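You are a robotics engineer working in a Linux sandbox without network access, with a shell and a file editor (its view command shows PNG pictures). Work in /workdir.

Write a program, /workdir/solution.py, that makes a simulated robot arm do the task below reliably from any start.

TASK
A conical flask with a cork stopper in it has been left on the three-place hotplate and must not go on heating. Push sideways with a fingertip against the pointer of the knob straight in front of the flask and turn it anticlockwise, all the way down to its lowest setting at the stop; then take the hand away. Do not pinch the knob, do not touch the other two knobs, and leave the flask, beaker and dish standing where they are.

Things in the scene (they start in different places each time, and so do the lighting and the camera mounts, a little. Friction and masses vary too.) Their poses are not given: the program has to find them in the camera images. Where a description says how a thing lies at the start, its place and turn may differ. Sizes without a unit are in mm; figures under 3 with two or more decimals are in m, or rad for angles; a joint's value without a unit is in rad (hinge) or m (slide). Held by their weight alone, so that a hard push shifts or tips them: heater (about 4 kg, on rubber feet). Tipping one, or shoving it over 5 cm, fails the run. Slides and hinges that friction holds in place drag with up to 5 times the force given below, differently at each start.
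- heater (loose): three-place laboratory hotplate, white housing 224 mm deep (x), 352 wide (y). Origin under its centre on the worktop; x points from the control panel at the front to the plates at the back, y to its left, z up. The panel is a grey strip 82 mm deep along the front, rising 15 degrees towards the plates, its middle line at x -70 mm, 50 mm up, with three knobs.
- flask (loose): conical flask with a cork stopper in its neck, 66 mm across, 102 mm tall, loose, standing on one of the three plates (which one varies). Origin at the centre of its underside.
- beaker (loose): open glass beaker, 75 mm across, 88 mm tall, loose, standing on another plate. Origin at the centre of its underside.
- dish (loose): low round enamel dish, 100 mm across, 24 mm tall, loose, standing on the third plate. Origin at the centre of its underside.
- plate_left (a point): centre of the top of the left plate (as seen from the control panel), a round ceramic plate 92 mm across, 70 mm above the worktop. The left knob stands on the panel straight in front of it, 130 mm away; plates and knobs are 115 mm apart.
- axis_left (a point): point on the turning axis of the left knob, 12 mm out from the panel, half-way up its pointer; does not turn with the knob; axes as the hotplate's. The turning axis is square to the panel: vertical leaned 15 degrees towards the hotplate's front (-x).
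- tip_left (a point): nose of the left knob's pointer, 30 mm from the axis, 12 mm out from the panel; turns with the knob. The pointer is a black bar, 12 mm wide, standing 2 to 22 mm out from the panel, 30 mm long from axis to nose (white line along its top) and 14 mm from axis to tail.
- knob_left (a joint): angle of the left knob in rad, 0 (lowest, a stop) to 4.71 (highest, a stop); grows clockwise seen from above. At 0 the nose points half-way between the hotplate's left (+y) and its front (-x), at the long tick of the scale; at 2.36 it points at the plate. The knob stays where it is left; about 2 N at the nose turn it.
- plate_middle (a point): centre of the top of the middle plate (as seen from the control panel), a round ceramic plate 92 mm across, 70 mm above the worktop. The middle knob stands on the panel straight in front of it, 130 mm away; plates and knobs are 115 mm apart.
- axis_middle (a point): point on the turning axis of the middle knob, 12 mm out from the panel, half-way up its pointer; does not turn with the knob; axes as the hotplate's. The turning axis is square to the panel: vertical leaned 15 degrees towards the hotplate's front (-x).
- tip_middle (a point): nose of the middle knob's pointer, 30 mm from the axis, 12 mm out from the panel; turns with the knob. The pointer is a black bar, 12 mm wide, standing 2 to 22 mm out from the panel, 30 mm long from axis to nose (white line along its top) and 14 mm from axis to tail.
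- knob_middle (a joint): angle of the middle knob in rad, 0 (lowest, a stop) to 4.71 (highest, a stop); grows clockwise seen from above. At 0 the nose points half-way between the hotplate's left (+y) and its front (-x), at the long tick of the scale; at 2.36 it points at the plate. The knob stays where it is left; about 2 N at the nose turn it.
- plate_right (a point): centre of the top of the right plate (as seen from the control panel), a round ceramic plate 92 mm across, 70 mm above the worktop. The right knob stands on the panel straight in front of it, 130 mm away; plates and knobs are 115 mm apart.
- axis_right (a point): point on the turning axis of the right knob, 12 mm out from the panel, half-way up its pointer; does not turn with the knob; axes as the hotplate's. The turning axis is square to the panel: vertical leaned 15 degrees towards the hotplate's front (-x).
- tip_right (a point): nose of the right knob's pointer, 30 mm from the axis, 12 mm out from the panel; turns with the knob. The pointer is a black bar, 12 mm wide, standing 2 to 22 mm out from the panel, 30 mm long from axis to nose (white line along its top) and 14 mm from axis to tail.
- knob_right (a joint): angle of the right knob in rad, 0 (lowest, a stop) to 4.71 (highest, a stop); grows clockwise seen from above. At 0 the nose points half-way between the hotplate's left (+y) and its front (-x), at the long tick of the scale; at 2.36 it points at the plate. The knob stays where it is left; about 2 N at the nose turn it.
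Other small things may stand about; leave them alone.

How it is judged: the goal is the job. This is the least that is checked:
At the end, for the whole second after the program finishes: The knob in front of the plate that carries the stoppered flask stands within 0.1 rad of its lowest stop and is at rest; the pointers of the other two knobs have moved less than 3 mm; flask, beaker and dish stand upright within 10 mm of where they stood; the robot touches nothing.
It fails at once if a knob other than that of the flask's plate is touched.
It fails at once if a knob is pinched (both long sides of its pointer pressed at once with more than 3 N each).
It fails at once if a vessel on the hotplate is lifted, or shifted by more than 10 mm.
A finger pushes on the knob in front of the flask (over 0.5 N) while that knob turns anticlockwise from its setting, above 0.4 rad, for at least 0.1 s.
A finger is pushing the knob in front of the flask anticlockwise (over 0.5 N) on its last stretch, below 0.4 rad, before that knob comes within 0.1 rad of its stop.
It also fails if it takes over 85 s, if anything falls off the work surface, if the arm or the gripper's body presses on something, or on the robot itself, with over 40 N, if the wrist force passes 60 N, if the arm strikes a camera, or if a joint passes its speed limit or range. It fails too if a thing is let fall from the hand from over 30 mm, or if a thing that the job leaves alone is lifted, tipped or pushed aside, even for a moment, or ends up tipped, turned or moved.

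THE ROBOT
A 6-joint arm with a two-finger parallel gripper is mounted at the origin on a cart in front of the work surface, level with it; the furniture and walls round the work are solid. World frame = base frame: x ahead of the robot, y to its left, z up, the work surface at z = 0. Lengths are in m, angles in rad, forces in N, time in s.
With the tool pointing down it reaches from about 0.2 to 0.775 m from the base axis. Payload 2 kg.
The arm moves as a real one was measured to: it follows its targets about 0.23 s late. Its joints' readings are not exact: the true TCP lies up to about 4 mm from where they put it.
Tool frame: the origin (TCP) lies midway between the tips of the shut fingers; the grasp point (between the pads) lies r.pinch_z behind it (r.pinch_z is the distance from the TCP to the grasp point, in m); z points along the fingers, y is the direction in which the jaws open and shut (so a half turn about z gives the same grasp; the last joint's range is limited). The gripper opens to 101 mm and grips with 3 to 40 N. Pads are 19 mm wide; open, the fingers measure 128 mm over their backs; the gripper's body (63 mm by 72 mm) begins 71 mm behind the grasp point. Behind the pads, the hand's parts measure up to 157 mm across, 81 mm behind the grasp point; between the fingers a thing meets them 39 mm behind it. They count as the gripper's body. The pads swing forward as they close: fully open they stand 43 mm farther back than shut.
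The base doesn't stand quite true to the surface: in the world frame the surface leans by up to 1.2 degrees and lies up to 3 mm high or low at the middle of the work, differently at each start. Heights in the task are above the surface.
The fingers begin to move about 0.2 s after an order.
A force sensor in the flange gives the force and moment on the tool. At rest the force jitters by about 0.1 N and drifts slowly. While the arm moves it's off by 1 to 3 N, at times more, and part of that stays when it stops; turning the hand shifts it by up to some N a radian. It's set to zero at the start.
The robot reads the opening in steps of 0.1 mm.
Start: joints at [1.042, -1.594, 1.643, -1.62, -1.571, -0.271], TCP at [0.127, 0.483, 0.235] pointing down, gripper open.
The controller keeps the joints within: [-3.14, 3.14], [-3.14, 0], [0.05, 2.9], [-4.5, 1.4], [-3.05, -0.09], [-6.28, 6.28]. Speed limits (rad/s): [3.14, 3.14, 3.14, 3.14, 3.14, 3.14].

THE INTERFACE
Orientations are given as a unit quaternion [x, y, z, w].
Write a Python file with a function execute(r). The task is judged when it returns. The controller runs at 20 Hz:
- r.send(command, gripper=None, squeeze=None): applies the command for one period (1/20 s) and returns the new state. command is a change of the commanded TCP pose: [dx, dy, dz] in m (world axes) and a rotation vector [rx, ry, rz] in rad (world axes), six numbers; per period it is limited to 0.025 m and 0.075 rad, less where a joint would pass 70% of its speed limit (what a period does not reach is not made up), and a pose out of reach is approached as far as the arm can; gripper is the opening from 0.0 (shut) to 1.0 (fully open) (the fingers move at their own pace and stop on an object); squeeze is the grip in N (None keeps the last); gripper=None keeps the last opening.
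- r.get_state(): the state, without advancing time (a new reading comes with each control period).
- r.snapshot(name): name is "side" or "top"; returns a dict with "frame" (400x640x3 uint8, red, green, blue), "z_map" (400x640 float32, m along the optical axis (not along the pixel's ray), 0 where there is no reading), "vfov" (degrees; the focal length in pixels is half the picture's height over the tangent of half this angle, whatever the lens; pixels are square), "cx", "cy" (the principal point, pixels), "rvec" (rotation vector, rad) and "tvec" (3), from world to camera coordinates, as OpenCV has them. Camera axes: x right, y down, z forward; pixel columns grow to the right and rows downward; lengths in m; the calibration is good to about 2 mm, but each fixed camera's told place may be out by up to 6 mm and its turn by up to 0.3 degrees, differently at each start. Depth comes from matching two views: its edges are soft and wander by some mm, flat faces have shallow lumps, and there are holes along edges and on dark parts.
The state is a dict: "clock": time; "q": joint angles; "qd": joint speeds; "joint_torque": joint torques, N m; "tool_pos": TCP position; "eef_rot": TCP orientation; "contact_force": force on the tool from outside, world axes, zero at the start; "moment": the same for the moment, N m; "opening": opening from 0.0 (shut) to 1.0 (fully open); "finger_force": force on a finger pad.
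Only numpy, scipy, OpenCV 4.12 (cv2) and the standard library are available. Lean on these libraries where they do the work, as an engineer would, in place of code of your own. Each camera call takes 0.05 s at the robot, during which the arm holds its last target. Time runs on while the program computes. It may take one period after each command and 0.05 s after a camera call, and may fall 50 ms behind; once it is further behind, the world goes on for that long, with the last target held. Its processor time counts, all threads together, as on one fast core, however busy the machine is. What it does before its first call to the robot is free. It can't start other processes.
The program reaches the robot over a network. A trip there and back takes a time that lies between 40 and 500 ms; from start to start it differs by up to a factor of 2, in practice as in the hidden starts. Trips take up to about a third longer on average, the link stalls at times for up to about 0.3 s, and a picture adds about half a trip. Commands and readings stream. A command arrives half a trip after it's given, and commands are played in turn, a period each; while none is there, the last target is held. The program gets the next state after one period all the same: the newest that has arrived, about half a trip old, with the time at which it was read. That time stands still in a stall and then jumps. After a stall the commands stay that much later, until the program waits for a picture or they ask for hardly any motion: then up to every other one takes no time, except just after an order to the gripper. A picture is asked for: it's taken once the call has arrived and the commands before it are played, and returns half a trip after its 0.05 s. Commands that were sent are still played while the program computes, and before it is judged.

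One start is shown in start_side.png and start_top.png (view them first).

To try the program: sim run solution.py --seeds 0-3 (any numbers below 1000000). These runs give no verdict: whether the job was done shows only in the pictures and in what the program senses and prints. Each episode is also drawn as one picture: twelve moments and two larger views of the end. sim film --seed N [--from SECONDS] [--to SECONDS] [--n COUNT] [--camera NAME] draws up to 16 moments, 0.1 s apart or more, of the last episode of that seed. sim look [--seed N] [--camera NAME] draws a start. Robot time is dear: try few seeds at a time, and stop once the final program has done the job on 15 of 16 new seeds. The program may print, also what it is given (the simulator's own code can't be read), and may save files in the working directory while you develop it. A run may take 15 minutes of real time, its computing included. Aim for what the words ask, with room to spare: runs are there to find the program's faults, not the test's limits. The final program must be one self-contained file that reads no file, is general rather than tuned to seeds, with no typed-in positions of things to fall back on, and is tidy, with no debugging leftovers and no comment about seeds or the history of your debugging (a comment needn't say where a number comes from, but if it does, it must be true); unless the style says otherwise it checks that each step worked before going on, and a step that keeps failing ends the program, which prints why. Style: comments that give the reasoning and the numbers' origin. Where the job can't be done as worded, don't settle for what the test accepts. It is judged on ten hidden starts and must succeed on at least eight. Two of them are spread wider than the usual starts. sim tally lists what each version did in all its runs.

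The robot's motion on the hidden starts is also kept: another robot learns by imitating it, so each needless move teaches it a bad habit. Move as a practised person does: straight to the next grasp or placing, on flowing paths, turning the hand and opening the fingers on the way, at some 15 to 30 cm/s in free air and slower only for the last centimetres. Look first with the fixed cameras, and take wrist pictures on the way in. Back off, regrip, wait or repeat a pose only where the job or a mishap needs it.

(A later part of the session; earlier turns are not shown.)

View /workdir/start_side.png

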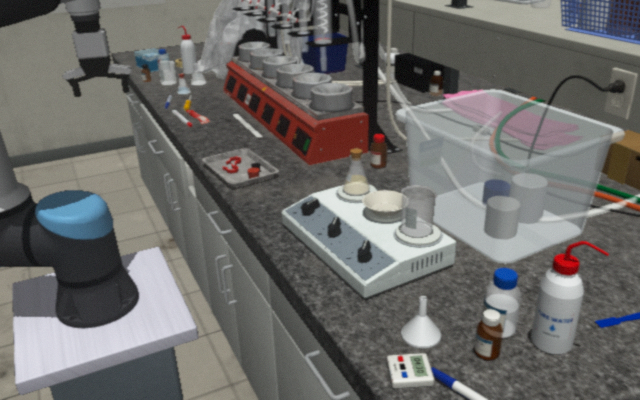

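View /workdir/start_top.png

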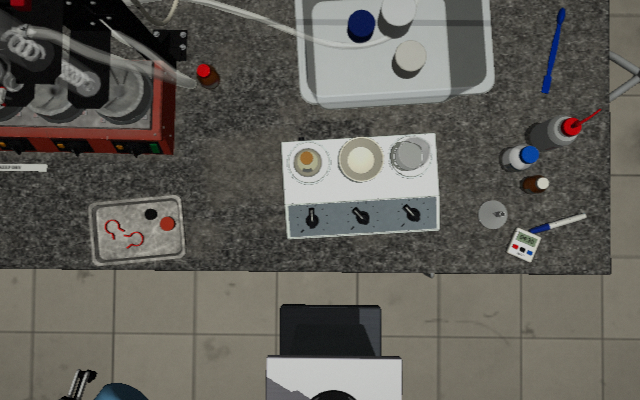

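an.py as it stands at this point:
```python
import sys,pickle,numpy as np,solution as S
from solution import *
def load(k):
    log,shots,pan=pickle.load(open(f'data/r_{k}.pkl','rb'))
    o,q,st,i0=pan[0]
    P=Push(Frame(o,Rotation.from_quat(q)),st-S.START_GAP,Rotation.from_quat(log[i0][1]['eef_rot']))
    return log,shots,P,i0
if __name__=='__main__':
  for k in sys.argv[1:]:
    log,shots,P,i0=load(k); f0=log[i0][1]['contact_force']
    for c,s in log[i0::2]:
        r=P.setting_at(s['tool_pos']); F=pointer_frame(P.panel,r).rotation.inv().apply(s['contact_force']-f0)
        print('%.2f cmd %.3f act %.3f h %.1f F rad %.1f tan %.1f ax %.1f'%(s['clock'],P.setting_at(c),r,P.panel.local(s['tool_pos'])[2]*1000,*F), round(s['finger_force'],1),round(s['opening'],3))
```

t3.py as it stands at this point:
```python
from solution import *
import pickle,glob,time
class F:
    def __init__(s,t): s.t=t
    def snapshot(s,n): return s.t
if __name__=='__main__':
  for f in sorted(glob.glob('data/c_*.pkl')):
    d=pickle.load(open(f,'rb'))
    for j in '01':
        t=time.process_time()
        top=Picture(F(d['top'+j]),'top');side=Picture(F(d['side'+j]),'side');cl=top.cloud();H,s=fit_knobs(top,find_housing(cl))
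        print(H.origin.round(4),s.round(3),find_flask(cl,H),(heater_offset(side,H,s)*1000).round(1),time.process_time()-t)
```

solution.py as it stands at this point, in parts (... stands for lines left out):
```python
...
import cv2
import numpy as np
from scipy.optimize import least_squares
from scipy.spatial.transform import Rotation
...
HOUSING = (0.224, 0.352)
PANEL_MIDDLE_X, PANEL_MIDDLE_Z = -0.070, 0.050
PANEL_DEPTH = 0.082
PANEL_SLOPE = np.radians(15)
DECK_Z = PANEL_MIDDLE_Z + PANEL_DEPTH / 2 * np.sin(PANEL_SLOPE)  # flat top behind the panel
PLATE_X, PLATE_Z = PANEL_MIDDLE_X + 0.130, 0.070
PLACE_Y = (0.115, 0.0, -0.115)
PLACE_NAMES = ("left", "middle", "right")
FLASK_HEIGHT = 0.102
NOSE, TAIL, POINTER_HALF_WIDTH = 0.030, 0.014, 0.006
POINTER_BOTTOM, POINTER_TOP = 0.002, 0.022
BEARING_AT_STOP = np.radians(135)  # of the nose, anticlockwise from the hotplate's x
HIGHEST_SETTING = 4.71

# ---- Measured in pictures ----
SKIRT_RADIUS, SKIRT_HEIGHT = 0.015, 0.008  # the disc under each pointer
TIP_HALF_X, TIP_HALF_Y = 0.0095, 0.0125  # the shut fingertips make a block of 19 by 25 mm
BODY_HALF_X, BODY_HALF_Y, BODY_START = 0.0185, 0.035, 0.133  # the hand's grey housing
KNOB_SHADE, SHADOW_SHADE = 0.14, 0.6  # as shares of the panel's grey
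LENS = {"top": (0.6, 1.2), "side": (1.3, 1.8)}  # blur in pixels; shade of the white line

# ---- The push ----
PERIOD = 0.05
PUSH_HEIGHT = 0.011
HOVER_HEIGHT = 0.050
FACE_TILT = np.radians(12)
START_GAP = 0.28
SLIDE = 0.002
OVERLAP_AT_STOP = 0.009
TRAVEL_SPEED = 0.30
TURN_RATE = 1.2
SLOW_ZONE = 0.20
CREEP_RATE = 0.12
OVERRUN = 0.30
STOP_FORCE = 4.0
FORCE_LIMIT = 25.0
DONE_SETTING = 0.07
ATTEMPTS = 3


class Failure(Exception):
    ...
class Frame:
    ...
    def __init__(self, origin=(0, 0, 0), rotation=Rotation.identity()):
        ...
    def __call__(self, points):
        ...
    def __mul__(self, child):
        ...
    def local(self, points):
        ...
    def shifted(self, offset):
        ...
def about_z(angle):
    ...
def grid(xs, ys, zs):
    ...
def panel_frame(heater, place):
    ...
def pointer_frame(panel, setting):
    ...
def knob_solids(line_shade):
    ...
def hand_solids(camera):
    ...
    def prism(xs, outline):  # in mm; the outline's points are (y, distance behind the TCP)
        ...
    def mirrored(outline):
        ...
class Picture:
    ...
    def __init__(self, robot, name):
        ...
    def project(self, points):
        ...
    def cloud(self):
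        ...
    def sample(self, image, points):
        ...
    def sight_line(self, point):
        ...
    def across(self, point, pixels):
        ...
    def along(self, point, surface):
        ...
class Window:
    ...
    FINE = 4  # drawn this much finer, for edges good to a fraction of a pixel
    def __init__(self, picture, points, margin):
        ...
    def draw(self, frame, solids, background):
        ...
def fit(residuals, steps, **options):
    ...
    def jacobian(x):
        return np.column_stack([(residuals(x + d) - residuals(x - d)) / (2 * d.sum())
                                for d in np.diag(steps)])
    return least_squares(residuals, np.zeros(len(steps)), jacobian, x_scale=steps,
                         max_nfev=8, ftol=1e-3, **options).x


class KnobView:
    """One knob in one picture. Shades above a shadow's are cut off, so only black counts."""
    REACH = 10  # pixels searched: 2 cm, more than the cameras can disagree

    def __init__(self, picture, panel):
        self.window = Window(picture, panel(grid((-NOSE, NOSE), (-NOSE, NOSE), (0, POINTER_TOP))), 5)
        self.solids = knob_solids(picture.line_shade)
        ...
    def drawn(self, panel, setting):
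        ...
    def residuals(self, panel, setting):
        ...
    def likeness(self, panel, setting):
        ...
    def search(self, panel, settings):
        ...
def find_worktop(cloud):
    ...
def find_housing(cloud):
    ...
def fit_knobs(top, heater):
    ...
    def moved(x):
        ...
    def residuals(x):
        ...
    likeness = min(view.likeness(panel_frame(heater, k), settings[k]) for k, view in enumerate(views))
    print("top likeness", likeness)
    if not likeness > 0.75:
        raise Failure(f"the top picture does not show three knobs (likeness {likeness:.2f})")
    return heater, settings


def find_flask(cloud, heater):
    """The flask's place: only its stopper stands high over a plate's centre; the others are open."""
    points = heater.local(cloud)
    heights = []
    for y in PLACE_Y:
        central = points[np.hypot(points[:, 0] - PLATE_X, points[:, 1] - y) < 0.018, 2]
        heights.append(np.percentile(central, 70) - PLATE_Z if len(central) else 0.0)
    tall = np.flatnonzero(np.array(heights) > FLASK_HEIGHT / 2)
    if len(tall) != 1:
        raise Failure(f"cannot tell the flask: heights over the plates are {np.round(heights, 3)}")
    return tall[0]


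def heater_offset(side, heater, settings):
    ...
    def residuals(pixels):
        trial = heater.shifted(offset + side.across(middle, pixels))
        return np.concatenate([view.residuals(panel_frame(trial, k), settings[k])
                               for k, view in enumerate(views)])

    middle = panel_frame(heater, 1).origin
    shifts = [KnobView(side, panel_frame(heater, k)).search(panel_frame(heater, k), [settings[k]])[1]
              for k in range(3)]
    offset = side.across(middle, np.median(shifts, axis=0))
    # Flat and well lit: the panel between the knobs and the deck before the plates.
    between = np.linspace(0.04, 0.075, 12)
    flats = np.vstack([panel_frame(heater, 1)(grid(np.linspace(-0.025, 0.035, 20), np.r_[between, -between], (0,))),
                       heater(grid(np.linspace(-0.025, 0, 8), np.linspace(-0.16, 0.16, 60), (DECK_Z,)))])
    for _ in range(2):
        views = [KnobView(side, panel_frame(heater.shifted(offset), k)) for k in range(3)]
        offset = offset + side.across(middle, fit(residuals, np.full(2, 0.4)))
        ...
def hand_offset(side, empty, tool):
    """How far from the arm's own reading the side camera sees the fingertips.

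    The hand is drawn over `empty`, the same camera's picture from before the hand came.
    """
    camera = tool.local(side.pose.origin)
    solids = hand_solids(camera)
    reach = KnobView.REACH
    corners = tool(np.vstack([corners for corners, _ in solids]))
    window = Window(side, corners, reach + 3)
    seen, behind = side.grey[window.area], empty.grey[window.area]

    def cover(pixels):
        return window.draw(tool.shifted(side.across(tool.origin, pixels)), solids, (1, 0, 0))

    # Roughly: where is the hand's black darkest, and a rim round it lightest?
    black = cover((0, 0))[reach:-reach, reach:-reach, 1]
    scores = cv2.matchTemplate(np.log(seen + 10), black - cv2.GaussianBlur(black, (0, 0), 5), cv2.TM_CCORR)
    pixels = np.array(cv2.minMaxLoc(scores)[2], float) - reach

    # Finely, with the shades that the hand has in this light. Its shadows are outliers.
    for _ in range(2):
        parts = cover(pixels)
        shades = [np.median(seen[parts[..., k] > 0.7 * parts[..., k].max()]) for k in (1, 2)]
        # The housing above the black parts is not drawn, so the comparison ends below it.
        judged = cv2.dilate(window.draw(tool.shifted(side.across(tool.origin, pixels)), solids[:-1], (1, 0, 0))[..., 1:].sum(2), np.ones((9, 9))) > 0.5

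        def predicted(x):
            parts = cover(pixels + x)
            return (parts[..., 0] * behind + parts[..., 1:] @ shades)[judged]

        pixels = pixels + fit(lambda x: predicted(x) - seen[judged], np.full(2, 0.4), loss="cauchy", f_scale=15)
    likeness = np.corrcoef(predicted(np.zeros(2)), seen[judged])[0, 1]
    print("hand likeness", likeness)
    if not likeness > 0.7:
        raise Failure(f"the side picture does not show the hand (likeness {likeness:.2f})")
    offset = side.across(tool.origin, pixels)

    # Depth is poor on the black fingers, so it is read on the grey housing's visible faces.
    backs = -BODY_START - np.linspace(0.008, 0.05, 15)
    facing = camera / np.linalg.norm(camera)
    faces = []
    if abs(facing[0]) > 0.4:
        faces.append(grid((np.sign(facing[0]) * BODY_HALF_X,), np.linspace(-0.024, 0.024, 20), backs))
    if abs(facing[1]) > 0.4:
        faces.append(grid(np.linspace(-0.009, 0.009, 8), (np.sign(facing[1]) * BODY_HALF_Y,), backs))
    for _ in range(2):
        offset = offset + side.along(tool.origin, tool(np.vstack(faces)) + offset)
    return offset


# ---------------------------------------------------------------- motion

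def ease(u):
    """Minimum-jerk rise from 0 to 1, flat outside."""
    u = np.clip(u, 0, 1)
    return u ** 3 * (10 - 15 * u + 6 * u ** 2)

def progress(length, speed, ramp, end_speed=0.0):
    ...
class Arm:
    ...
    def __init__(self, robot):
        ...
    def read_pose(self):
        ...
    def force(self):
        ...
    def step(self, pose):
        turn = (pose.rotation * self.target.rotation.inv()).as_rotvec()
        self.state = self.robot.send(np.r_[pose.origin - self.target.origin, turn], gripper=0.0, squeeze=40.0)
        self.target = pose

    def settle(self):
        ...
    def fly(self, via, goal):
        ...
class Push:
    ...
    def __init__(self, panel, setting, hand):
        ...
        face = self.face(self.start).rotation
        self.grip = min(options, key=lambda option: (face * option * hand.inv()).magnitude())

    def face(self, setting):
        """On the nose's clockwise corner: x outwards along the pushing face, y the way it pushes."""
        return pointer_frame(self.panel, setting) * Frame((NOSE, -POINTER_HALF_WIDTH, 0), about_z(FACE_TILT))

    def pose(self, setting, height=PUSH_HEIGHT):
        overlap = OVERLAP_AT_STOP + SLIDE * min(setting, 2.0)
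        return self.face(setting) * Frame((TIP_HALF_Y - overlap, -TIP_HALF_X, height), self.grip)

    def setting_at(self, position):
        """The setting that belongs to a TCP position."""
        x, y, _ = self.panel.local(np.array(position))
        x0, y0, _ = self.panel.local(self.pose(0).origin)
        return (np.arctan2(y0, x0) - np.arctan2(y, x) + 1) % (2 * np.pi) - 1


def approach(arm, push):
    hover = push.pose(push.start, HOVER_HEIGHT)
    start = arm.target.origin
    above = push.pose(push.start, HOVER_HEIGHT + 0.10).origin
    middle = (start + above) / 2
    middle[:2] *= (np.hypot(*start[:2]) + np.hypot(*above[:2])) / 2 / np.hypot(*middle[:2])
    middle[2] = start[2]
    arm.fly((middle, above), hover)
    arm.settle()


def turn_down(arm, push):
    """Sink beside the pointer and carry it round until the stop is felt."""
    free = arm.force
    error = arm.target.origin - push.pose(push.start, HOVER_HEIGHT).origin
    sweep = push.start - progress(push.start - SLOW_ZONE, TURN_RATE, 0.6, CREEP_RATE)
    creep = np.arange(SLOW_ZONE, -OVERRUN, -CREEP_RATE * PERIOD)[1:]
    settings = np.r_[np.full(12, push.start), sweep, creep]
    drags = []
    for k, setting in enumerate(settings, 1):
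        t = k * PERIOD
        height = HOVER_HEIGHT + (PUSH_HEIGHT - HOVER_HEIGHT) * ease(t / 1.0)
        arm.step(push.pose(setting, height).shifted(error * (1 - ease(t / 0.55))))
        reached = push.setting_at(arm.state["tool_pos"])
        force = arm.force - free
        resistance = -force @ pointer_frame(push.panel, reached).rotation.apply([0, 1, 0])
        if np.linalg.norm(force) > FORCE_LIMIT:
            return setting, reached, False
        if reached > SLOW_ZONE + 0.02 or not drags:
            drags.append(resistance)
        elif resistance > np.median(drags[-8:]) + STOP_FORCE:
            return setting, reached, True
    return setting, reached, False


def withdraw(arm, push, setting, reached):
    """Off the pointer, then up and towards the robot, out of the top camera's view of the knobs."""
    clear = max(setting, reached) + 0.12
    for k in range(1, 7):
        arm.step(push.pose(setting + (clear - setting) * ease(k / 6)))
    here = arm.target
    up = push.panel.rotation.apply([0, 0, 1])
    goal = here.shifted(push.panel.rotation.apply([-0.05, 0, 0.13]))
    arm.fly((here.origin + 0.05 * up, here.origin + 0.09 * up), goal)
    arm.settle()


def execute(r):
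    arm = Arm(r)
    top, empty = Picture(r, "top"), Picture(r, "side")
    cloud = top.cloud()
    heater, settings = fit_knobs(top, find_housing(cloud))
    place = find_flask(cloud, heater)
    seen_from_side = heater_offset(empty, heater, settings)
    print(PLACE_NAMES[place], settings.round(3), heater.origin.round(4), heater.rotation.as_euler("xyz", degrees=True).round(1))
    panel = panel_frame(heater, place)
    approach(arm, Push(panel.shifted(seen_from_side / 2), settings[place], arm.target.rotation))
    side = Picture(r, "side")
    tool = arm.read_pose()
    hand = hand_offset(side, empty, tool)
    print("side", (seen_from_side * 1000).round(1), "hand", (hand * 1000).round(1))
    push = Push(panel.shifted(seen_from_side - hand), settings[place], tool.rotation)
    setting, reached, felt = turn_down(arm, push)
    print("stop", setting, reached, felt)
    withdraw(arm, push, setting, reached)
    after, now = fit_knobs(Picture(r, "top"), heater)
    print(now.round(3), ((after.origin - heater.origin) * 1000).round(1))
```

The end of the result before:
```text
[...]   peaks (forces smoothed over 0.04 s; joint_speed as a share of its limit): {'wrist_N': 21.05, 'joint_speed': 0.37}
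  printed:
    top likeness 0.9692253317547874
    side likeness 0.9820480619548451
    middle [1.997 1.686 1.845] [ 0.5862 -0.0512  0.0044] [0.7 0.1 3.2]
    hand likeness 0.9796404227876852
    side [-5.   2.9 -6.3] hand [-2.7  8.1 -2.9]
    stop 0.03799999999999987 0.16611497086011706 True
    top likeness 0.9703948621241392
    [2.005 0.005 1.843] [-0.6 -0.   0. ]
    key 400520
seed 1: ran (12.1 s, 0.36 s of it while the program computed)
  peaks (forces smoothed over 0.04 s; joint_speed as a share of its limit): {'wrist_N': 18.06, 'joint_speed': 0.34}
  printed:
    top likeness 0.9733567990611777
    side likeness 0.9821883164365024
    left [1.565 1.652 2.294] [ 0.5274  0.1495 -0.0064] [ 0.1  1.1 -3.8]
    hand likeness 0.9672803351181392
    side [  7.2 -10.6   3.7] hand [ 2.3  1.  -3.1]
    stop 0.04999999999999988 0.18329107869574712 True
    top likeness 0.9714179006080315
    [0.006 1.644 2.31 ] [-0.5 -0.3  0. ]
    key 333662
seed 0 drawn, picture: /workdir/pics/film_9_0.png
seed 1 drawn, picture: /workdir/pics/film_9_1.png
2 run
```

```bash
cd /workdir; python3 an.py 400520 333662
```

View /workdir/pics/film_9_0.png

```text
5.72 cmd 1.840 act 1.838 h 50.2 F rad 0.0 tan 0.0 ax 0.0 0.0 -0.0
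5.83 cmd 1.863 act 1.839 h 50.1 F rad -0.0 tan 0.2 ax -0.3 0.0 -0.0
5.92 cmd 1.918 act 1.839 h 50.1 F rad 0.3 tan 0.1 ax -0.3 0.0 -0.0
5.98 cmd 1.981 act 1.839 h 50.1 F rad -0.2 tan 0.3 ax -0.1 0.0 -0.0
6.13 cmd 2.022 act 1.839 h 50.1 F rad -0.1 tan 0.2 ax -0.1 0.0 -0.0
6.23 cmd 2.030 act 1.839 h 50.1 F rad -0.1 tan 0.2 ax 0.0 0.0 -0.0
6.33 cmd 2.030 act 1.841 h 50.0 F rad -0.2 tan -0.0 ax 0.1 0.0 -0.0
6.41 cmd 2.022 act 1.850 h 49.6 F rad 0.1 tan 0.3 ax -0.1 0.0 -0.0
6.50 cmd 1.991 act 1.875 h 48.3 F rad -0.4 tan 0.6 ax 0.2 0.0 -0.0
6.62 cmd 1.932 act 1.925 h 44.9 F rad 0.1 tan 0.7 ax 0.2 0.0 -0.0
6.73 cmd 1.843 act 1.975 h 39.8 F rad -0.2 tan -0.2 ax 0.4 0.0 -0.0
6.83 cmd 1.732 act 2.002 h 34.4 F rad 0.5 tan -0.4 ax -0.0 0.0 -0.0
6.93 cmd 1.613 act 2.019 h 27.5 F rad 0.2 tan 0.2 ax 0.6 0.0 -0.0
7.03 cmd 1.494 act 2.022 h 22.1 F rad -0.2 tan -0.4 ax -0.3 0.0 -0.0
7.13 cmd 1.374 act 2.011 h 17.0 F rad -0.4 tan 0.5 ax 0.7 0.0 -0.0
7.23 cmd 1.255 act 1.980 h 13.9 F rad 0.1 tan 0.8 ax -0.6 0.0 -0.0
7.33 cmd 1.136 act 1.924 h 12.2 F rad -0.6 tan -0.8 ax -0.5 0.0 -0.0
7.42 cmd 1.017 act 1.857 h 11.5 F rad -1.6 tan 0.3 ax 0.3 0.0 -0.0
7.53 cmd 0.898 act 1.752 h 11.1 F rad -1.2 tan -3.5 ax -0.9 1.7 -0.0
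7.63 cmd 0.779 act 1.648 h 11.2 F rad -2.5 tan -4.6 ax -1.4 2.1 -0.0
7.72 cmd 0.660 act 1.552 h 11.2 F rad -2.1 tan -4.4 ax -1.4 2.2 -0.0
7.79 cmd 0.541 act 1.465 h 11.2 F rad -2.5 tan -4.5 ax -1.1 2.1 -0.0
7.92 cmd 0.429 act 1.326 h 11.2 F rad -2.7 tan -3.4 ax -0.2 2.0 -0.0
8.02 cmd 0.337 act 1.214 h 11.2 F rad -6.9 tan -4.2 ax -1.5 1.9 -0.0
8.12 cmd 0.272 act 1.089 h 11.2 F rad -7.2 tan -3.2 ax -0.5 1.8 -0.0
8.22 cmd 0.232 act 0.972 h 11.2 F rad -7.3 tan -3.3 ax 0.0 1.7 -0.0
8.33 cmd 0.213 act 0.844 h 11.2 F rad -8.0 tan -3.7 ax 0.4 1.6 -0.0
8.42 cmd 0.200 act 0.744 h 11.3 F rad -7.3 tan -2.4 ax 0.3 1.6 -0.0
8.53 cmd 0.188 act 0.618 h 11.3 F rad -7.4 tan -2.3 ax -1.3 1.9 0.0
8.62 cmd 0.175 act 0.511 h 11.3 F rad -11.3 tan -1.6 ax -1.7 2.2 0.001
8.73 cmd 0.163 act 0.410 h 11.4 F rad -10.1 tan -3.0 ax 0.1 2.1 0.001
8.82 cmd 0.150 act 0.342 h 11.3 F rad -9.1 tan -0.7 ax -1.4 1.9 0.001
8.93 cmd 0.138 act 0.290 h 11.3 F rad -9.4 tan 0.1 ax 1.1 1.8 0.001
9.02 cmd 0.126 act 0.258 h 11.3 F rad -9.4 tan 0.2 ax 0.7 1.7 0.001
9.13 cmd 0.113 act 0.231 h 11.3 F rad -9.5 tan 0.2 ax 0.4 1.6 0.001
9.22 cmd 0.101 act 0.216 h 11.3 F rad -9.6 tan 0.9 ax -0.2 1.6 0.001
9.32 cmd 0.089 act 0.201 h 11.2 F rad -9.2 tan 0.1 ax 0.1 1.6 0.001
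9.37 cmd 0.076 act 0.195 h 11.2 F rad -9.5 tan 0.1 ax -0.3 1.6 0.001
9.48 cmd 0.064 act 0.183 h 11.3 F rad -10.1 tan -0.7 ax -0.5 2.2 0.001
9.61 cmd 0.051 act 0.174 h 11.3 F rad -11.4 tan -3.3 ax -1.9 3.2 0.001
9.72 cmd 0.039 act 0.166 h 11.4 F rad -11.5 tan -4.3 ax -3.7 4.2 0.001
9.82 cmd 0.093 act 0.159 h 11.4 F rad -12.3 tan -6.8 ax -5.0 5.0 0.001
9.92 cmd 0.241 act 0.152 h 11.5 F rad -12.6 tan -8.5 ax -5.9 5.9 0.003
10.03 cmd 0.295 act 0.144 h 11.5 F rad -13.1 tan -10.7 ax -7.8 6.9 0.003
10.13 cmd 0.295 act 0.137 h 11.6 F rad -14.2 tan -12.7 ax -9.0 7.7 0.003
10.21 cmd 0.295 act 0.132 h 11.6 F rad -14.2 tan -13.7 ax -9.6 8.4 0.003
10.33 cmd 0.294 act 0.118 h 11.6 F rad -14.1 tan -12.9 ax -7.5 8.1 0.003
10.43 cmd 0.285 act 0.117 h 11.6 F rad -13.7 tan -12.1 ax -6.5 7.8 0.003
10.50 cmd 0.240 act 0.134 h 11.5 F rad -11.6 tan -6.0 ax -2.3 4.9 0.003
10.62 cmd 0.108 act 0.189 h 11.0 F rad -7.4 tan 4.4 ax -0.4 0.0 0.0
10.73 cmd -0.114 act 0.244 h 11.3 F rad -7.0 tan 4.4 ax -0.6 0.0 -0.0
10.79 cmd -0.328 act 0.261 h 12.1 F rad -6.6 tan 5.7 ax -0.1 0.0 -0.0
10.93 cmd -0.467 act 0.280 h 17.7 F rad -7.2 tan 4.5 ax -1.8 0.0 -0.0
11.00 cmd -0.537 act 0.284 h 24.1 F rad -6.8 tan 4.0 ax -2.1 0.0 -0.0
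11.12 cmd -0.562 act 0.273 h 40.0 F rad -6.9 tan 5.6 ax -1.4 0.0 -0.0
11.22 cmd -0.566 act 0.223 h 58.1 F rad -4.4 tan 5.1 ax -2.2 0.0 -0.0
11.32 cmd -0.566 act 0.091 h 79.0 F rad -5.2 tan 6.6 ax -0.1 0.0 -0.0
11.42 cmd -0.566 act -0.080 h 96.5 F rad -5.5 tan 7.8 ax -2.2 0.0 -0.0
4.40 cmd 1.714 act 1.712 h 45.7 F rad 0.0 tan 0.0 ax 0.0 0.0 -0.0
4.47 cmd 1.739 act 1.713 h 45.6 F rad 0.0 tan 0.0 ax -0.2 0.0 -0.0
4.59 cmd 1.795 act 1.713 h 45.6 F rad -0.0 tan 0.1 ax -0.5 0.0 -0.0
4.68 cmd 1.858 act 1.713 h 45.6 F rad 0.3 tan 0.2 ax -0.4 0.0 -0.0
4.80 cmd 1.897 act 1.713 h 45.6 F rad 0.3 tan 0.2 ax -0.2 0.0 -0.0
4.90 cmd 1.905 act 1.716 h 45.5 F rad -0.1 tan 0.0 ax 0.0 0.0 -0.0
4.99 cmd 1.905 act 1.723 h 45.4 F rad -0.4 tan -0.1 ax 0.1 0.0 -0.0
5.09 cmd 1.897 act 1.748 h 44.7 F rad -0.0 tan 0.2 ax 0.3 0.0 -0.0
5.18 cmd 1.867 act 1.788 h 43.1 F rad 0.4 tan 0.1 ax 0.8 0.0 -0.0
5.28 cmd 1.807 act 1.831 h 40.1 F rad 0.5 tan -0.4 ax -0.1 0.0 -0.0
5.40 cmd 1.718 act 1.874 h 33.8 F rad -0.4 tan -0.6 ax -0.3 0.0 -0.0
5.50 cmd 1.608 act 1.891 h 27.7 F rad -0.1 tan -0.7 ax -0.0 0.0 -0.0
5.55 cmd 1.490 act 1.895 h 24.6 F rad 0.9 tan -0.7 ax 0.1 0.0 -0.0
5.68 cmd 1.371 act 1.889 h 17.7 F rad 0.2 tan 0.1 ax -0.8 0.0 -0.0
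5.78 cmd 1.252 act 1.862 h 14.3 F rad 0.5 tan -0.1 ax -0.9 0.0 -0.0
5.89 cmd 1.134 act 1.805 h 12.2 F rad -0.2 tan 0.3 ax -0.9 0.0 -0.0
5.97 cmd 1.015 act 1.741 h 11.5 F rad -1.2 tan 0.5 ax -0.2 0.0 -0.0
6.09 cmd 0.896 act 1.628 h 11.0 F rad 1.1 tan 0.6 ax -0.2 0.0 -0.0
6.18 cmd 0.778 act 1.552 h 11.0 F rad 0.3 tan -7.4 ax -0.6 3.7 -0.0
6.29 cmd 0.659 act 1.435 h 11.1 F rad 1.3 tan -8.1 ax -1.9 4.0 -0.0
6.40 cmd 0.541 act 1.309 h 11.1 F rad 3.2 tan -6.8 ax -1.6 4.1 -0.0
6.49 cmd 0.430 act 1.201 h 11.1 F rad 1.6 tan -7.6 ax -3.8 4.1 -0.0
6.60 cmd 0.338 act 1.072 h 11.1 F rad 2.3 tan -6.6 ax -3.9 4.1 -0.0
6.68 cmd 0.273 act 0.973 h 11.1 F rad 0.3 tan -5.9 ax -3.2 3.9 -0.0
6.78 cmd 0.233 act 0.855 h 11.1 F rad 1.6 tan -5.2 ax -3.8 3.8 -0.0
6.90 cmd 0.213 act 0.717 h 11.0 F rad -0.5 tan -6.4 ax -4.5 3.5 -0.0
7.00 cmd 0.201 act 0.603 h 11.1 F rad -1.5 tan -6.0 ax -3.5 3.3 -0.0
7.10 cmd 0.189 act 0.498 h 11.1 F rad -0.4 tan -5.9 ax -2.0 3.1 -0.0
7.19 cmd 0.176 act 0.414 h 11.3 F rad 2.0 tan -5.7 ax -1.8 2.9 -0.0
7.29 cmd 0.164 act 0.348 h 11.4 F rad -1.1 tan -6.1 ax -1.8 3.0 0.0
7.40 cmd 0.151 act 0.298 h 11.4 F rad -1.0 tan -6.5 ax -1.4 3.1 0.0
7.50 cmd 0.139 act 0.269 h 11.4 F rad -1.0 tan -6.7 ax -0.8 3.1 0.001
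7.55 cmd 0.127 act 0.259 h 11.4 F rad -1.0 tan -6.4 ax -1.3 3.2 0.001
7.69 cmd 0.114 act 0.236 h 11.4 F rad -1.6 tan -6.6 ax -1.6 3.2 0.001
7.80 cmd 0.102 act 0.221 h 11.4 F rad -1.5 tan -6.9 ax -0.5 3.3 0.001
7.89 cmd 0.090 act 0.209 h 11.4 F rad -1.5 tan -7.1 ax -1.7 3.3 0.001
7.99 cmd 0.077 act 0.197 h 11.4 F rad -1.7 tan -7.6 ax -0.9 3.4 0.001
8.08 cmd 0.065 act 0.189 h 11.5 F rad -1.9 tan -8.9 ax -2.4 4.1 0.001
8.18 cmd 0.052 act 0.183 h 11.5 F rad -2.1 tan -11.1 ax -4.0 5.0 0.001
8.28 cmd 0.107 act 0.176 h 11.6 F rad -2.1 tan -13.0 ax -5.9 6.0 0.001
8.37 cmd 0.259 act 0.170 h 11.6 F rad -2.4 tan -13.3 ax -5.8 6.1 0.001
8.50 cmd 0.314 act 0.155 h 11.7 F rad -2.4 tan -14.4 ax -5.7 6.3 0.001
8.60 cmd 0.314 act 0.144 h 11.8 F rad -1.4 tan -14.5 ax -5.5 6.5 0.001
8.68 cmd 0.314 act 0.136 h 11.8 F rad -1.9 tan -14.7 ax -5.1 6.6 0.001
8.78 cmd 0.313 act 0.138 h 11.8 F rad -1.6 tan -12.5 ax -3.9 5.5 0.001
8.89 cmd 0.304 act 0.166 h 11.3 F rad 3.6 tan 0.7 ax 0.3 0.7 0.0
9.00 cmd 0.258 act 0.224 h 10.8 F rad 4.2 tan 1.7 ax -0.8 0.0 -0.0
9.08 cmd 0.125 act 0.265 h 10.9 F rad 3.9 tan 1.5 ax -0.7 0.0 -0.0
9.18 cmd -0.099 act 0.290 h 12.0 F rad 4.3 tan 1.2 ax -0.5 0.0 -0.0
9.30 cmd -0.317 act 0.301 h 16.8 F rad 4.8 tan 0.6 ax -1.1 0.0 -0.0
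9.39 cmd -0.458 act 0.304 h 24.8 F rad 4.6 tan 2.2 ax -2.0 0.0 -0.0
9.50 cmd -0.529 act 0.292 h 39.8 F rad 4.5 tan 1.6 ax -2.0 0.0 -0.0
9.60 cmd -0.556 act 0.237 h 58.3 F rad 5.3 tan 0.6 ax -0.0 0.0 -0.0
9.70 cmd -0.559 act 0.107 h 78.9 F rad 3.3 tan -0.4 ax 0.1 0.0 -0.0
9.78 cmd -0.559 act -0.049 h 95.4 F rad 3.1 tan -0.1 ax 1.1 0.0 -0.0
9.85 cmd -0.559 act -0.180 h 107.1 F rad 3.8 tan -0.7 ax 0.7 0.0 -0.0
```

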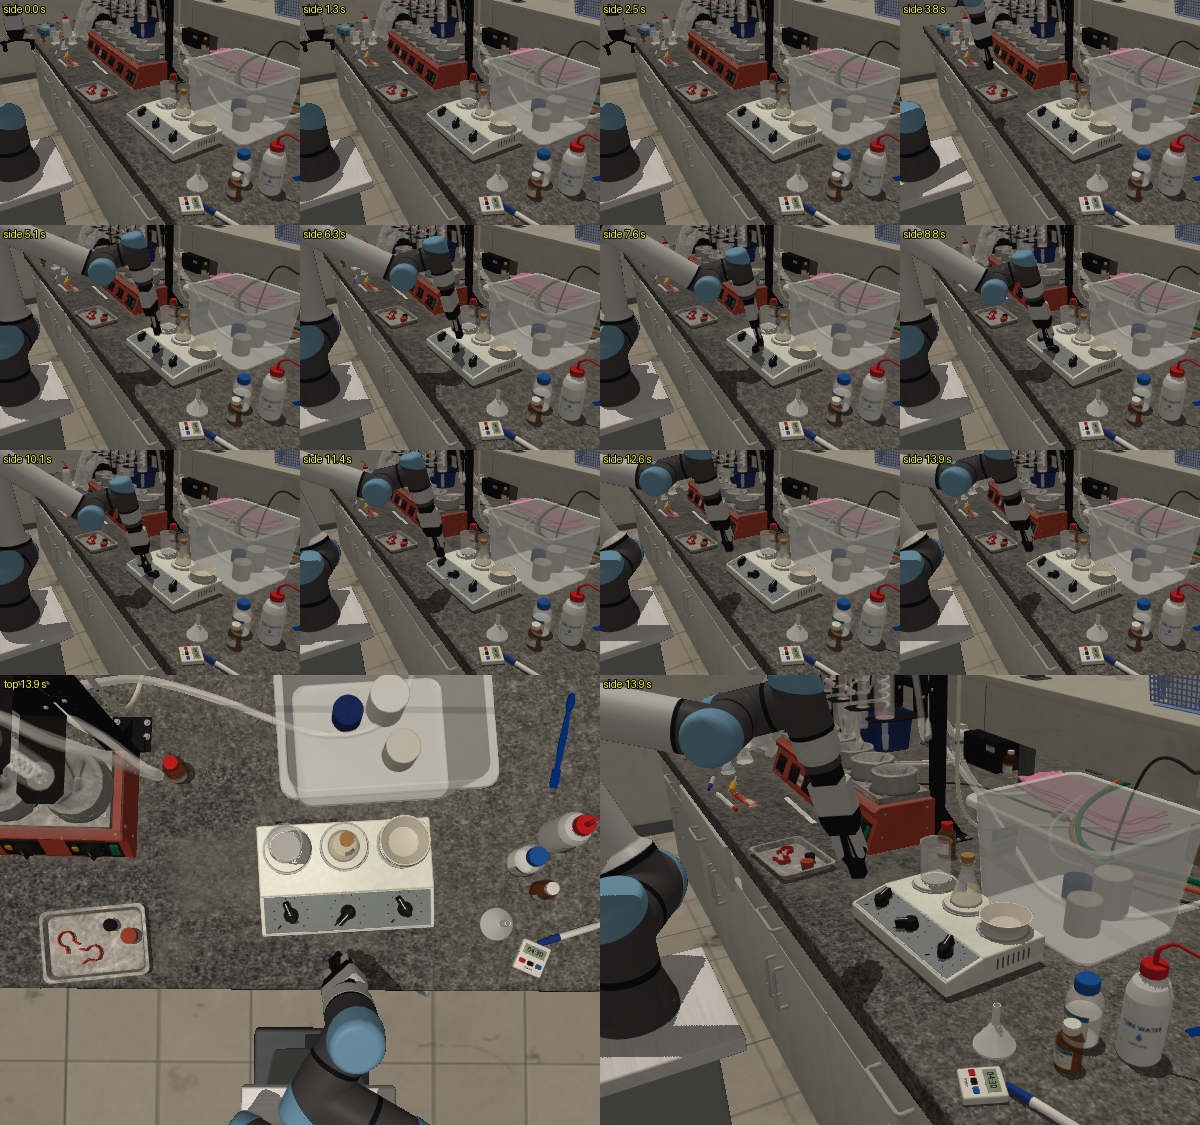

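```bash
cd /workdir; cat > t4.py <<'E'
from solution import *
from t3 import F
import pickle,sys
rows=[]
for k in sys.argv[1:]:
    log,shots,pan=pickle.load(open(f'data/r_{k}.pkl','rb'))
    empty=Picture(F(shots[1][1]),'side');side=Picture(F(shots[2][1]),'side');s=shots[2][2]
    tool=Frame(s['tool_pos'],Rotation.from_quat(s['eef_rot']))
    off=hand_offset(side,empty,tool);T=tool.shifted(off)
    cam=T.local(side.pose.origin);print(cam,off,off@side.sight_line(T.origin))
    u,v=side.project(T.origin).astype(int); a=np.s_[v-110:v+30,u-60:u+40]
    im=cv2.resize(shots[2][1]['frame'][a][...,::-1],None,fx=6,fy=6,interpolation=cv2.INTER_CUBIC);im=(255*(im/255)**.7).astype(np.uint8)
    raw=im.copy()
    for c,_ in hand_solids(cam)+[(grid((-BODY_HALF_X,BODY_HALF_X),(-BODY_HALF_Y,BODY_HALF_Y),(-.133,-.183)),0)]:
        p=((side.project(T(c))-[u-60,v-110]+.5)*6).astype(np.int32);cv2.polylines(im,[cv2.convexHull(p)],True,(0,255,0),1)
    # cross-sections of the cloud in the tool frame
    L=T.local(side.cloud());pl=np.full((840,600,3),255,np.uint8)
    for j,(z0,z1,hx,hy) in enumerate([(-.18,-.142,BODY_HALF_X,BODY_HALF_Y),(-.128,-.105,.014,.031),(-.025,-.005,.0095,.0125)]):
        Q=L[(L[:,2]>z0)&(L[:,2]<z1)&(abs(L[:,:2]).max(1)<.05)]
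        c=np.array([300,140+280*j])
        for q in Q: cv2.circle(pl,tuple((c+q[[1,0]]*5000).astype(int)),1,(0,0,200),-1)
        cv2.rectangle(pl,tuple((c-np.array([hy,hx])*5000).astype(int)),tuple((c+np.array([hy,hx])*5000).astype(int)),(0,150,0))
        cv2.line(pl,tuple(c),tuple((c+cam[[1,0]]*60).astype(int)),(200,0,0))
    rows.append(np.hstack([raw,im,pl]))
cv2.imwrite('v1.png',np.vstack(rows))
E
python3 t4.py 400520 333662
```

View /workdir/v1.png

```text
hand likeness 0.9796404227876852
[-0.54141759 -0.87910569 -0.71017515] [-0.00272223  0.0081301  -0.00294543] 0.006542910265167893
hand likeness 0.9672803351181392
[-0.83621298 -1.02946965 -0.68975626] [ 0.00227066  0.0009566  -0.00311258] 0.0028054638815486906
```

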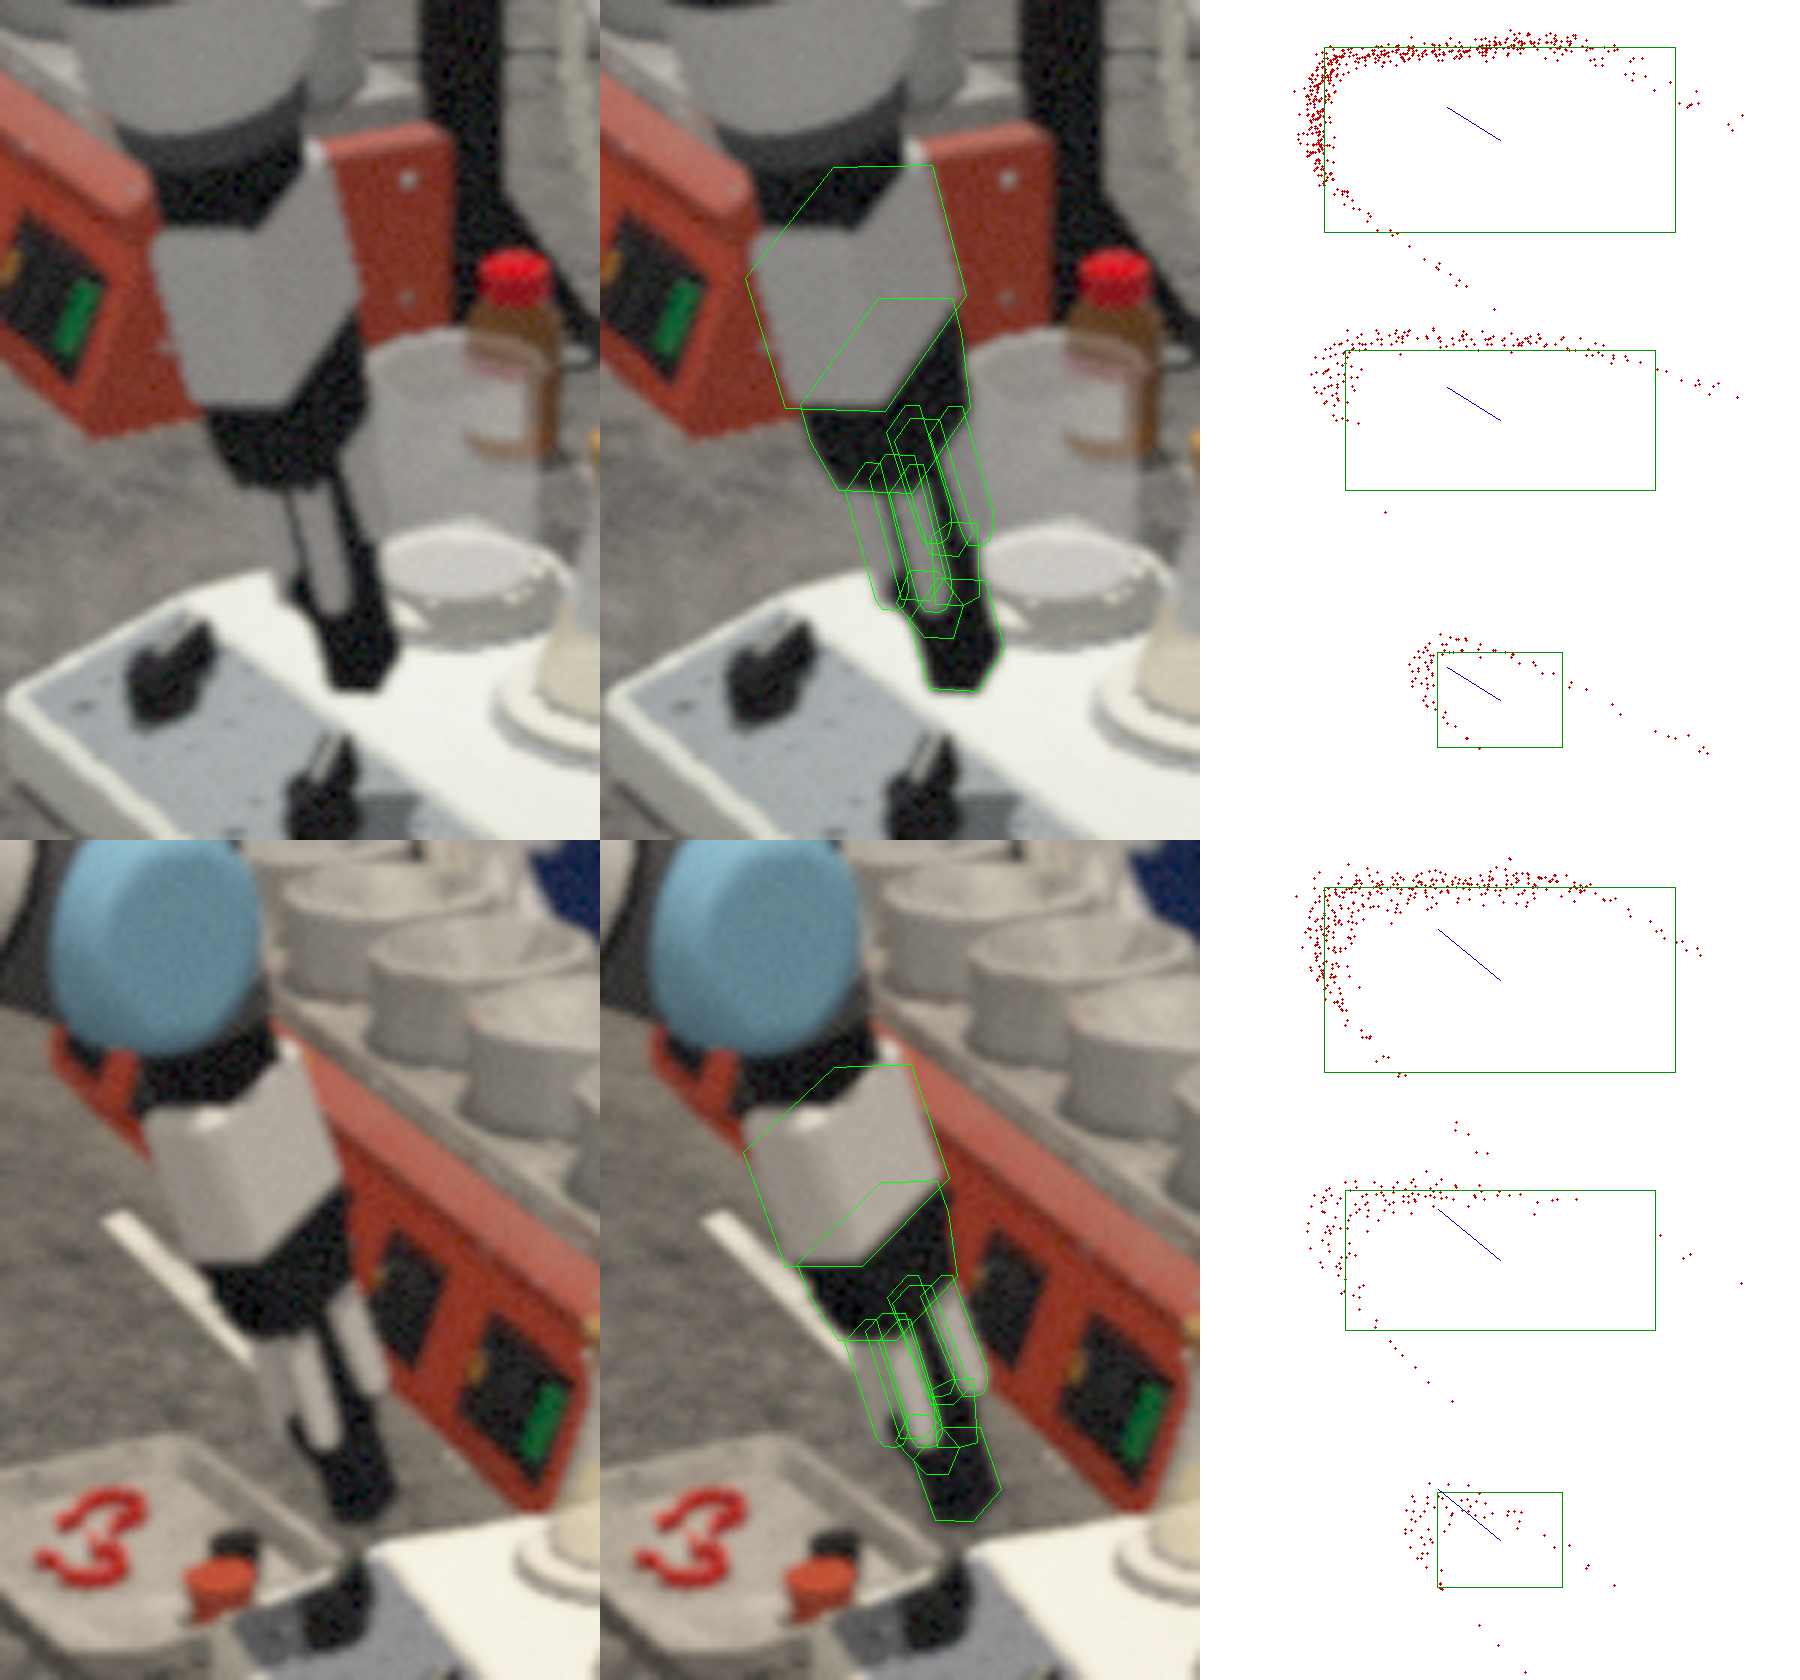

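```bash
cd /workdir; python3 - <<'E'
s=open('solution.py').read()
a=s.index('    # Depth is poor on the black fingers'); b=s.index('# ---------------------------------------------------------------- motion')
s=s[:a]+'''    # Depth is soft at edges, so it is read on the middle of the faces that look at the camera.
    facing = camera / np.linalg.norm(camera)
    faces = []
    for half_x, half_y, near, far in HAND_BLOCKS:
        backs = -np.linspace(near, far, 10)
        spread = np.linspace(-0.6, 0.6, 10)
        if abs(facing[0]) > 0.3:
            faces.append(grid((np.sign(facing[0]) * half_x,), spread * half_y, backs))
        if abs(facing[1]) > 0.3:
            faces.append(grid(spread * half_x, (np.sign(facing[1]) * half_y,), backs))
    for _ in range(2):
        offset = offset + side.along(tool.origin, tool(np.vstack(faces)) + offset)
    return offset


'''+s[b:]
s=s.replace('''BODY_HALF_X, BODY_HALF_Y, BODY_START = 0.0185, 0.035, 0.133  # the hand's grey housing
''','''# Box-like stretches of the hand (fingertips, black guard, grey housing): half sizes in x and y,
# and from where to where behind the TCP.
HAND_BLOCKS = ((TIP_HALF_X, TIP_HALF_Y, 0.008, 0.026), (0.014, 0.032, 0.110, 0.128), (0.018, 0.035, 0.140, 0.175))
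''')
s=s.replace('def find_flask','''def read_knob(top, panel):
    """One knob again, in case the hotplate has slid: (its panel frame, its setting)."""
    setting, pixels = KnobView(top, panel).search(panel, np.arange(0, HIGHEST_SETTING + 0.1, 0.2))
    panel = panel.shifted(top.across(panel.origin, pixels))
    view = KnobView(top, panel)
    x = fit(lambda x: view.residuals(panel.shifted([x[0], x[1], 0]), setting + x[2]), [0.0007, 0.0007, 0.04])
    panel, setting = panel.shifted([x[0], x[1], 0]), setting + x[2]
    require_likeness(view.likeness(panel, setting), "the knob in the top picture")
    return panel, setting


def find_flask''')
s=s.replace('class KnobView:','''def require_likeness(likeness, what):
    """Good fits correlate with the picture at over 0.9."""
    print(what, round(likeness, 3))
    if not likeness > 0.7:
        raise Failure(f"cannot make out {what} (likeness {likeness:.2f})")


class KnobView:''')
import re
for n,w in (('top','the three knobs in the top picture'),('side','the knobs in the side picture'),('hand','the hand in the side picture')):
    s,c=re.subn(r'    print\("%s likeness", likeness\)\n.*\n.*\n'%n,'    require_likeness(likeness, "%s")\n'%w,s);assert c==1
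s=s.replace('fit(residuals, np.full(2, 0.4)))','fit(residuals, [0.4, 0.4], loss="cauchy", f_scale=0.15))')
s=s.replace('squeeze=40.0','squeeze=30.0')
a=s.index('    def pose(self, setting, height=PUSH_HEIGHT)'); b=s.index('    def setting_at')
s=s[:a]+'''    def pose(self, setting, lift=0.0):
        to_go = min(setting, 2.0)
        overlap, height = OVERLAP_AT_STOP + SLIDE * to_go, HEIGHT_AT_STOP + SLIDE * to_go
        return self.face(setting) * Frame((TIP_HALF_Y - overlap, -TIP_HALF_X, height + lift), self.grip)

'''+s[b:]
s=s.replace('PUSH_HEIGHT = 0.011','HEIGHT_AT_STOP = 0.010').replace('HOVER_HEIGHT = 0.050','HOVER = 0.035').replace('HOVER_HEIGHT','HOVER')
s=s.replace('SLOW_ZONE = 0.20','SLOW_ZONE = 0.22').replace('CREEP_RATE = 0.12','CREEP_RATE = 0.08').replace('STOP_FORCE = 4.0','STOP_RISE = 1.0')
s=s[:s.index('def turn_down')]+'''def turn_down(arm, push):
    """Sink beside the pointer and carry it round until the stop is felt."""
    free = arm.force
    error = arm.target.origin - push.pose(push.start, HOVER).origin
    sweep = push.start - progress(push.start - SLOW_ZONE, TURN_RATE, 0.6, CREEP_RATE)
    creep = np.arange(SLOW_ZONE, -OVERRUN, -CREEP_RATE * PERIOD)[1:]
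    drags = []
    for k, setting in enumerate(np.r_[np.full(12, push.start), sweep, creep], 1):
        t = k * PERIOD
        arm.step(push.pose(setting, HOVER * (1 - ease(t / 1.0))).shifted(error * (1 - ease(t / 0.55))))
        reached = push.setting_at(arm.state["tool_pos"])
        pad = arm.state["finger_force"]
        if np.linalg.norm(arm.force - free) > FORCE_LIMIT:
            return reached, False
        if reached > SLOW_ZONE + 0.03 or not drags:
            drags.append(pad)
        elif pad > np.median(drags[-8:]) + STOP_RISE:
            return reached, True
    return reached, False


def withdraw(arm, push, reached):
    """Off the pointer, then up and towards the robot, out of the top camera's view of the knob."""
    for back in (0.0, 0.04, 0.07):
        arm.step(push.pose(reached + back))
    goal = arm.target.shifted(push.panel.rotation.apply([-0.05, 0, 0.13]))
    arm.fly([push.pose(reached + 0.2, lift).origin for lift in (0.03, 0.08)], goal)
    arm.settle()


def execute(r):
    arm = Arm(r)
    top, empty = Picture(r, "top"), Picture(r, "side")
    cloud = top.cloud()
    heater, settings = fit_knobs(top, find_housing(cloud))
    place = find_flask(cloud, heater)
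    seen_from_side = heater_offset(empty, heater, settings)
    print(PLACE_NAMES[place], settings.round(3), heater.origin.round(4), heater.rotation.as_euler("xyz", degrees=True).round(1))
    panel = panel_frame(heater, place)
    approach(arm, Push(panel.shifted(seen_from_side / 2), settings[place], arm.target.rotation))
    side = Picture(r, "side")
    tool = arm.read_pose()
    hand = hand_offset(side, empty, tool)
    print("side", (seen_from_side * 1000).round(1), "hand", (hand * 1000).round(1))
    push = Push(panel.shifted(seen_from_side - hand), settings[place], tool.rotation)
    reached, felt = turn_down(arm, push)
    print("stop", reached, felt)
    withdraw(arm, push, reached)
    after, now = read_knob(Picture(r, "top"), panel)
    print(now.round(3), ((after.origin - panel.origin) * 1000).round(1))
'''
open('solution.py','w').write(s)
E
cat solution.py wrap.py > dev.py; sim run dev.py --seeds 2-5 | grep -v 'picture'
cat > an2.py <<'E'
from an import *
from t3 import F
import glob,io,contextlib,os
for f in sorted(glob.glob('data/r_*.pkl'),key=os.path.getmtime):
    k=f[7:-4]
    try: log,shots,P,i0=load(k)
    except Exception as e: print(k,e); continue
    with contextlib.redirect_stdout(io.StringIO()):
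        top=Picture(F(shots[0][1]),'top');empty=Picture(F(shots[1][1]),'side');side=Picture(F(shots[2][1]),'side');s=shots[2][2]
        cl=top.cloud();H,st=fit_knobs(top,find_housing(cl));pl=find_flask(cl,H);so=heater_offset(empty,H,st)
        tool=Frame(s['tool_pos'],Rotation.from_quat(s['eef_rot']));off=hand_offset(side,empty,tool)
        ray=side.sight_line(tool.origin);parts=[];B=S.HAND_BLOCKS
        for b in B:
            S.HAND_BLOCKS=(b,)
            try: parts.append((hand_offset(side,empty,tool)-off)@ray*1000)
            except Failure: parts.append(np.nan)
        S.HAND_BLOCKS=B
        H2,st2=fit_knobs(Picture(F(shots[-1][1]),'top'),H)
    P.panel=panel_frame(H,pl).shifted(so-off)
    a=np.array([(P.setting_at(s['tool_pos']),s['finger_force'],s['clock']) for c,s in log[i0:]])
    i=np.argmax(a[:,1]>0.3); first=(a[i,0]+a[i-1,0])/2-st[pl]
    j=np.argmin(a[:np.flatnonzero(a[:,1]>.3)[-1],0]); drag=np.median(a[(a[:,0]<.45)&(a[:,0]>.25)&(np.arange(len(a))<j),1])
    m=np.flatnonzero(a[:j,1]<drag+.4)[-1]
    print(k,pl,'yaw %5.1f set %.2f first %5.1f stop %5.1f mm drag %.1f max-sweep %.1f peak %.1f'%(H.rotation.as_euler('xyz',degrees=True)[2],st[pl],first*28,a[m,0]*28,drag,a[:m,1].max(),a[:,1].max()),'parts',np.round(parts,1),'top-along %.1f'%((so-off)@ray*1000),'| end %.3f others %.3f moved %.1f'%(st2[pl],abs(np.delete(st2-st,pl)).max(),1000*max(np.linalg.norm(panel_frame(H2,q).origin-panel_frame(H,q).origin) for q in range(3))))
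E
OMP_NUM_THREADS=1 python3 an2.py
```

```text
seed 2: ran (11.93 s, 0.28 s of it while the program computed)
  peaks (forces smoothed over 0.04 s; joint_speed as a share of its limit): {'wrist_N': 13.88, 'joint_speed': 0.36}
  printed:
    middle [2.175 1.802 1.53 ] [0.5492 0.0058 0.0066] [ 0.9 -0.4  4.8]
    side [-6.1 -2.9 -0.6] hand [-3.2  4.7  6.7]
    stop 0.2211645878821764 True
    0.031 [-0.4 -0.2  0. ]
    key 446545
seed 3: ran (14.78 s, 0.28 s of it while the program computed)
  peaks (forces smoothed over 0.04 s; joint_speed as a share of its limit): {'wrist_N': 12.46, 'joint_speed': 0.38}
  printed:
    right [2.136 2.211 1.696] [ 0.5032 -0.1339 -0.0053] [ 0.1 -0.9 -0.8]
    side [0.4 2.2 0.4] hand [-1.1  1.9  1.3]
    stop 0.1216843136726895 True
    0.016 [-0.4 -0.7  0. ]
    key 346553
seed 4: ran (14.46 s, 0.26 s of it while the program computed)
  peaks (forces smoothed over 0.04 s; joint_speed as a share of its limit): {'wrist_N': 12.11, 'joint_speed': 0.35}
  printed:
    left [2.513 1.539 2.081] [ 0.5617  0.0278 -0.0014] [ -0.3   0.7 -14.8]
    side [ 1.5 -5.7  4.7] hand [-6.3 -1.6  0.3]
    stop 0.06488456907460805 True
    0.004 [-0.  -0.2  0. ]
    key 370670
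seed 5: ran (15.21 s, 0.27 s of it while the program computed)
  peaks (forces smoothed over 0.04 s; joint_speed as a share of its limit): {'wrist_N': 14.64, 'joint_speed': 0.35}
  printed:
    middle [1.952 2.186 1.368] [ 0.5463  0.0196 -0.0013] [  0.9   0.5 -22.7]
    side [-3.2 -0.9  5.7] hand [-6.8  2.7  5.5]
    stop 0.06512966639447737 True
    0.006 [-0.2  0.1  0. ]
    key 361975
4 run
333662 0 yaw  -3.8 set 1.56 first   2.2 stop   5.2 mm drag 3.1 max-sweep 4.1 peak 6.6 parts [-1.8  0.8  0.9] top-along -9.6 | end 0.006 others 0.016 moved 0.9
400520 1 yaw   3.2 set 1.69 first   3.7 stop   4.5 mm drag 1.9 max-sweep 2.2 peak 8.4 parts [-0.2 -1.6  0.8] top-along -1.6 | end 0.005 others 0.007 moved 0.9
446545 1 yaw   4.8 set 1.80 first   0.2 stop   6.4 mm drag 2.4 max-sweep 3.4 peak 5.3 parts [ 1.6 -1.1 -0. ] top-along -3.9 | end 0.022 others 0.003 moved 0.2
346553 2 yaw  -0.8 set 1.70 first   0.6 stop   3.6 mm drag 1.4 max-sweep 1.7 peak 6.0 parts [-2.2 -1.2  3.7] top-along 1.3 | end -0.003 others 0.005 moved 0.5
361975 1 yaw -22.7 set 2.19 first  -1.4 stop   2.0 mm drag 1.5 max-sweep 3.1 peak 6.7 parts [ nan -0.4 -0.2] top-along -1.7 | end -0.004 others 0.005 moved 0.2
370670 0 yaw -14.8 set 2.51 first  -1.3 stop   2.0 mm drag 1.9 max-sweep 3.6 peak 5.8 parts [ 3.3 -1.4 -1.2] top-along -2.4 | end -0.003 others 0.002 moved 0.1
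```

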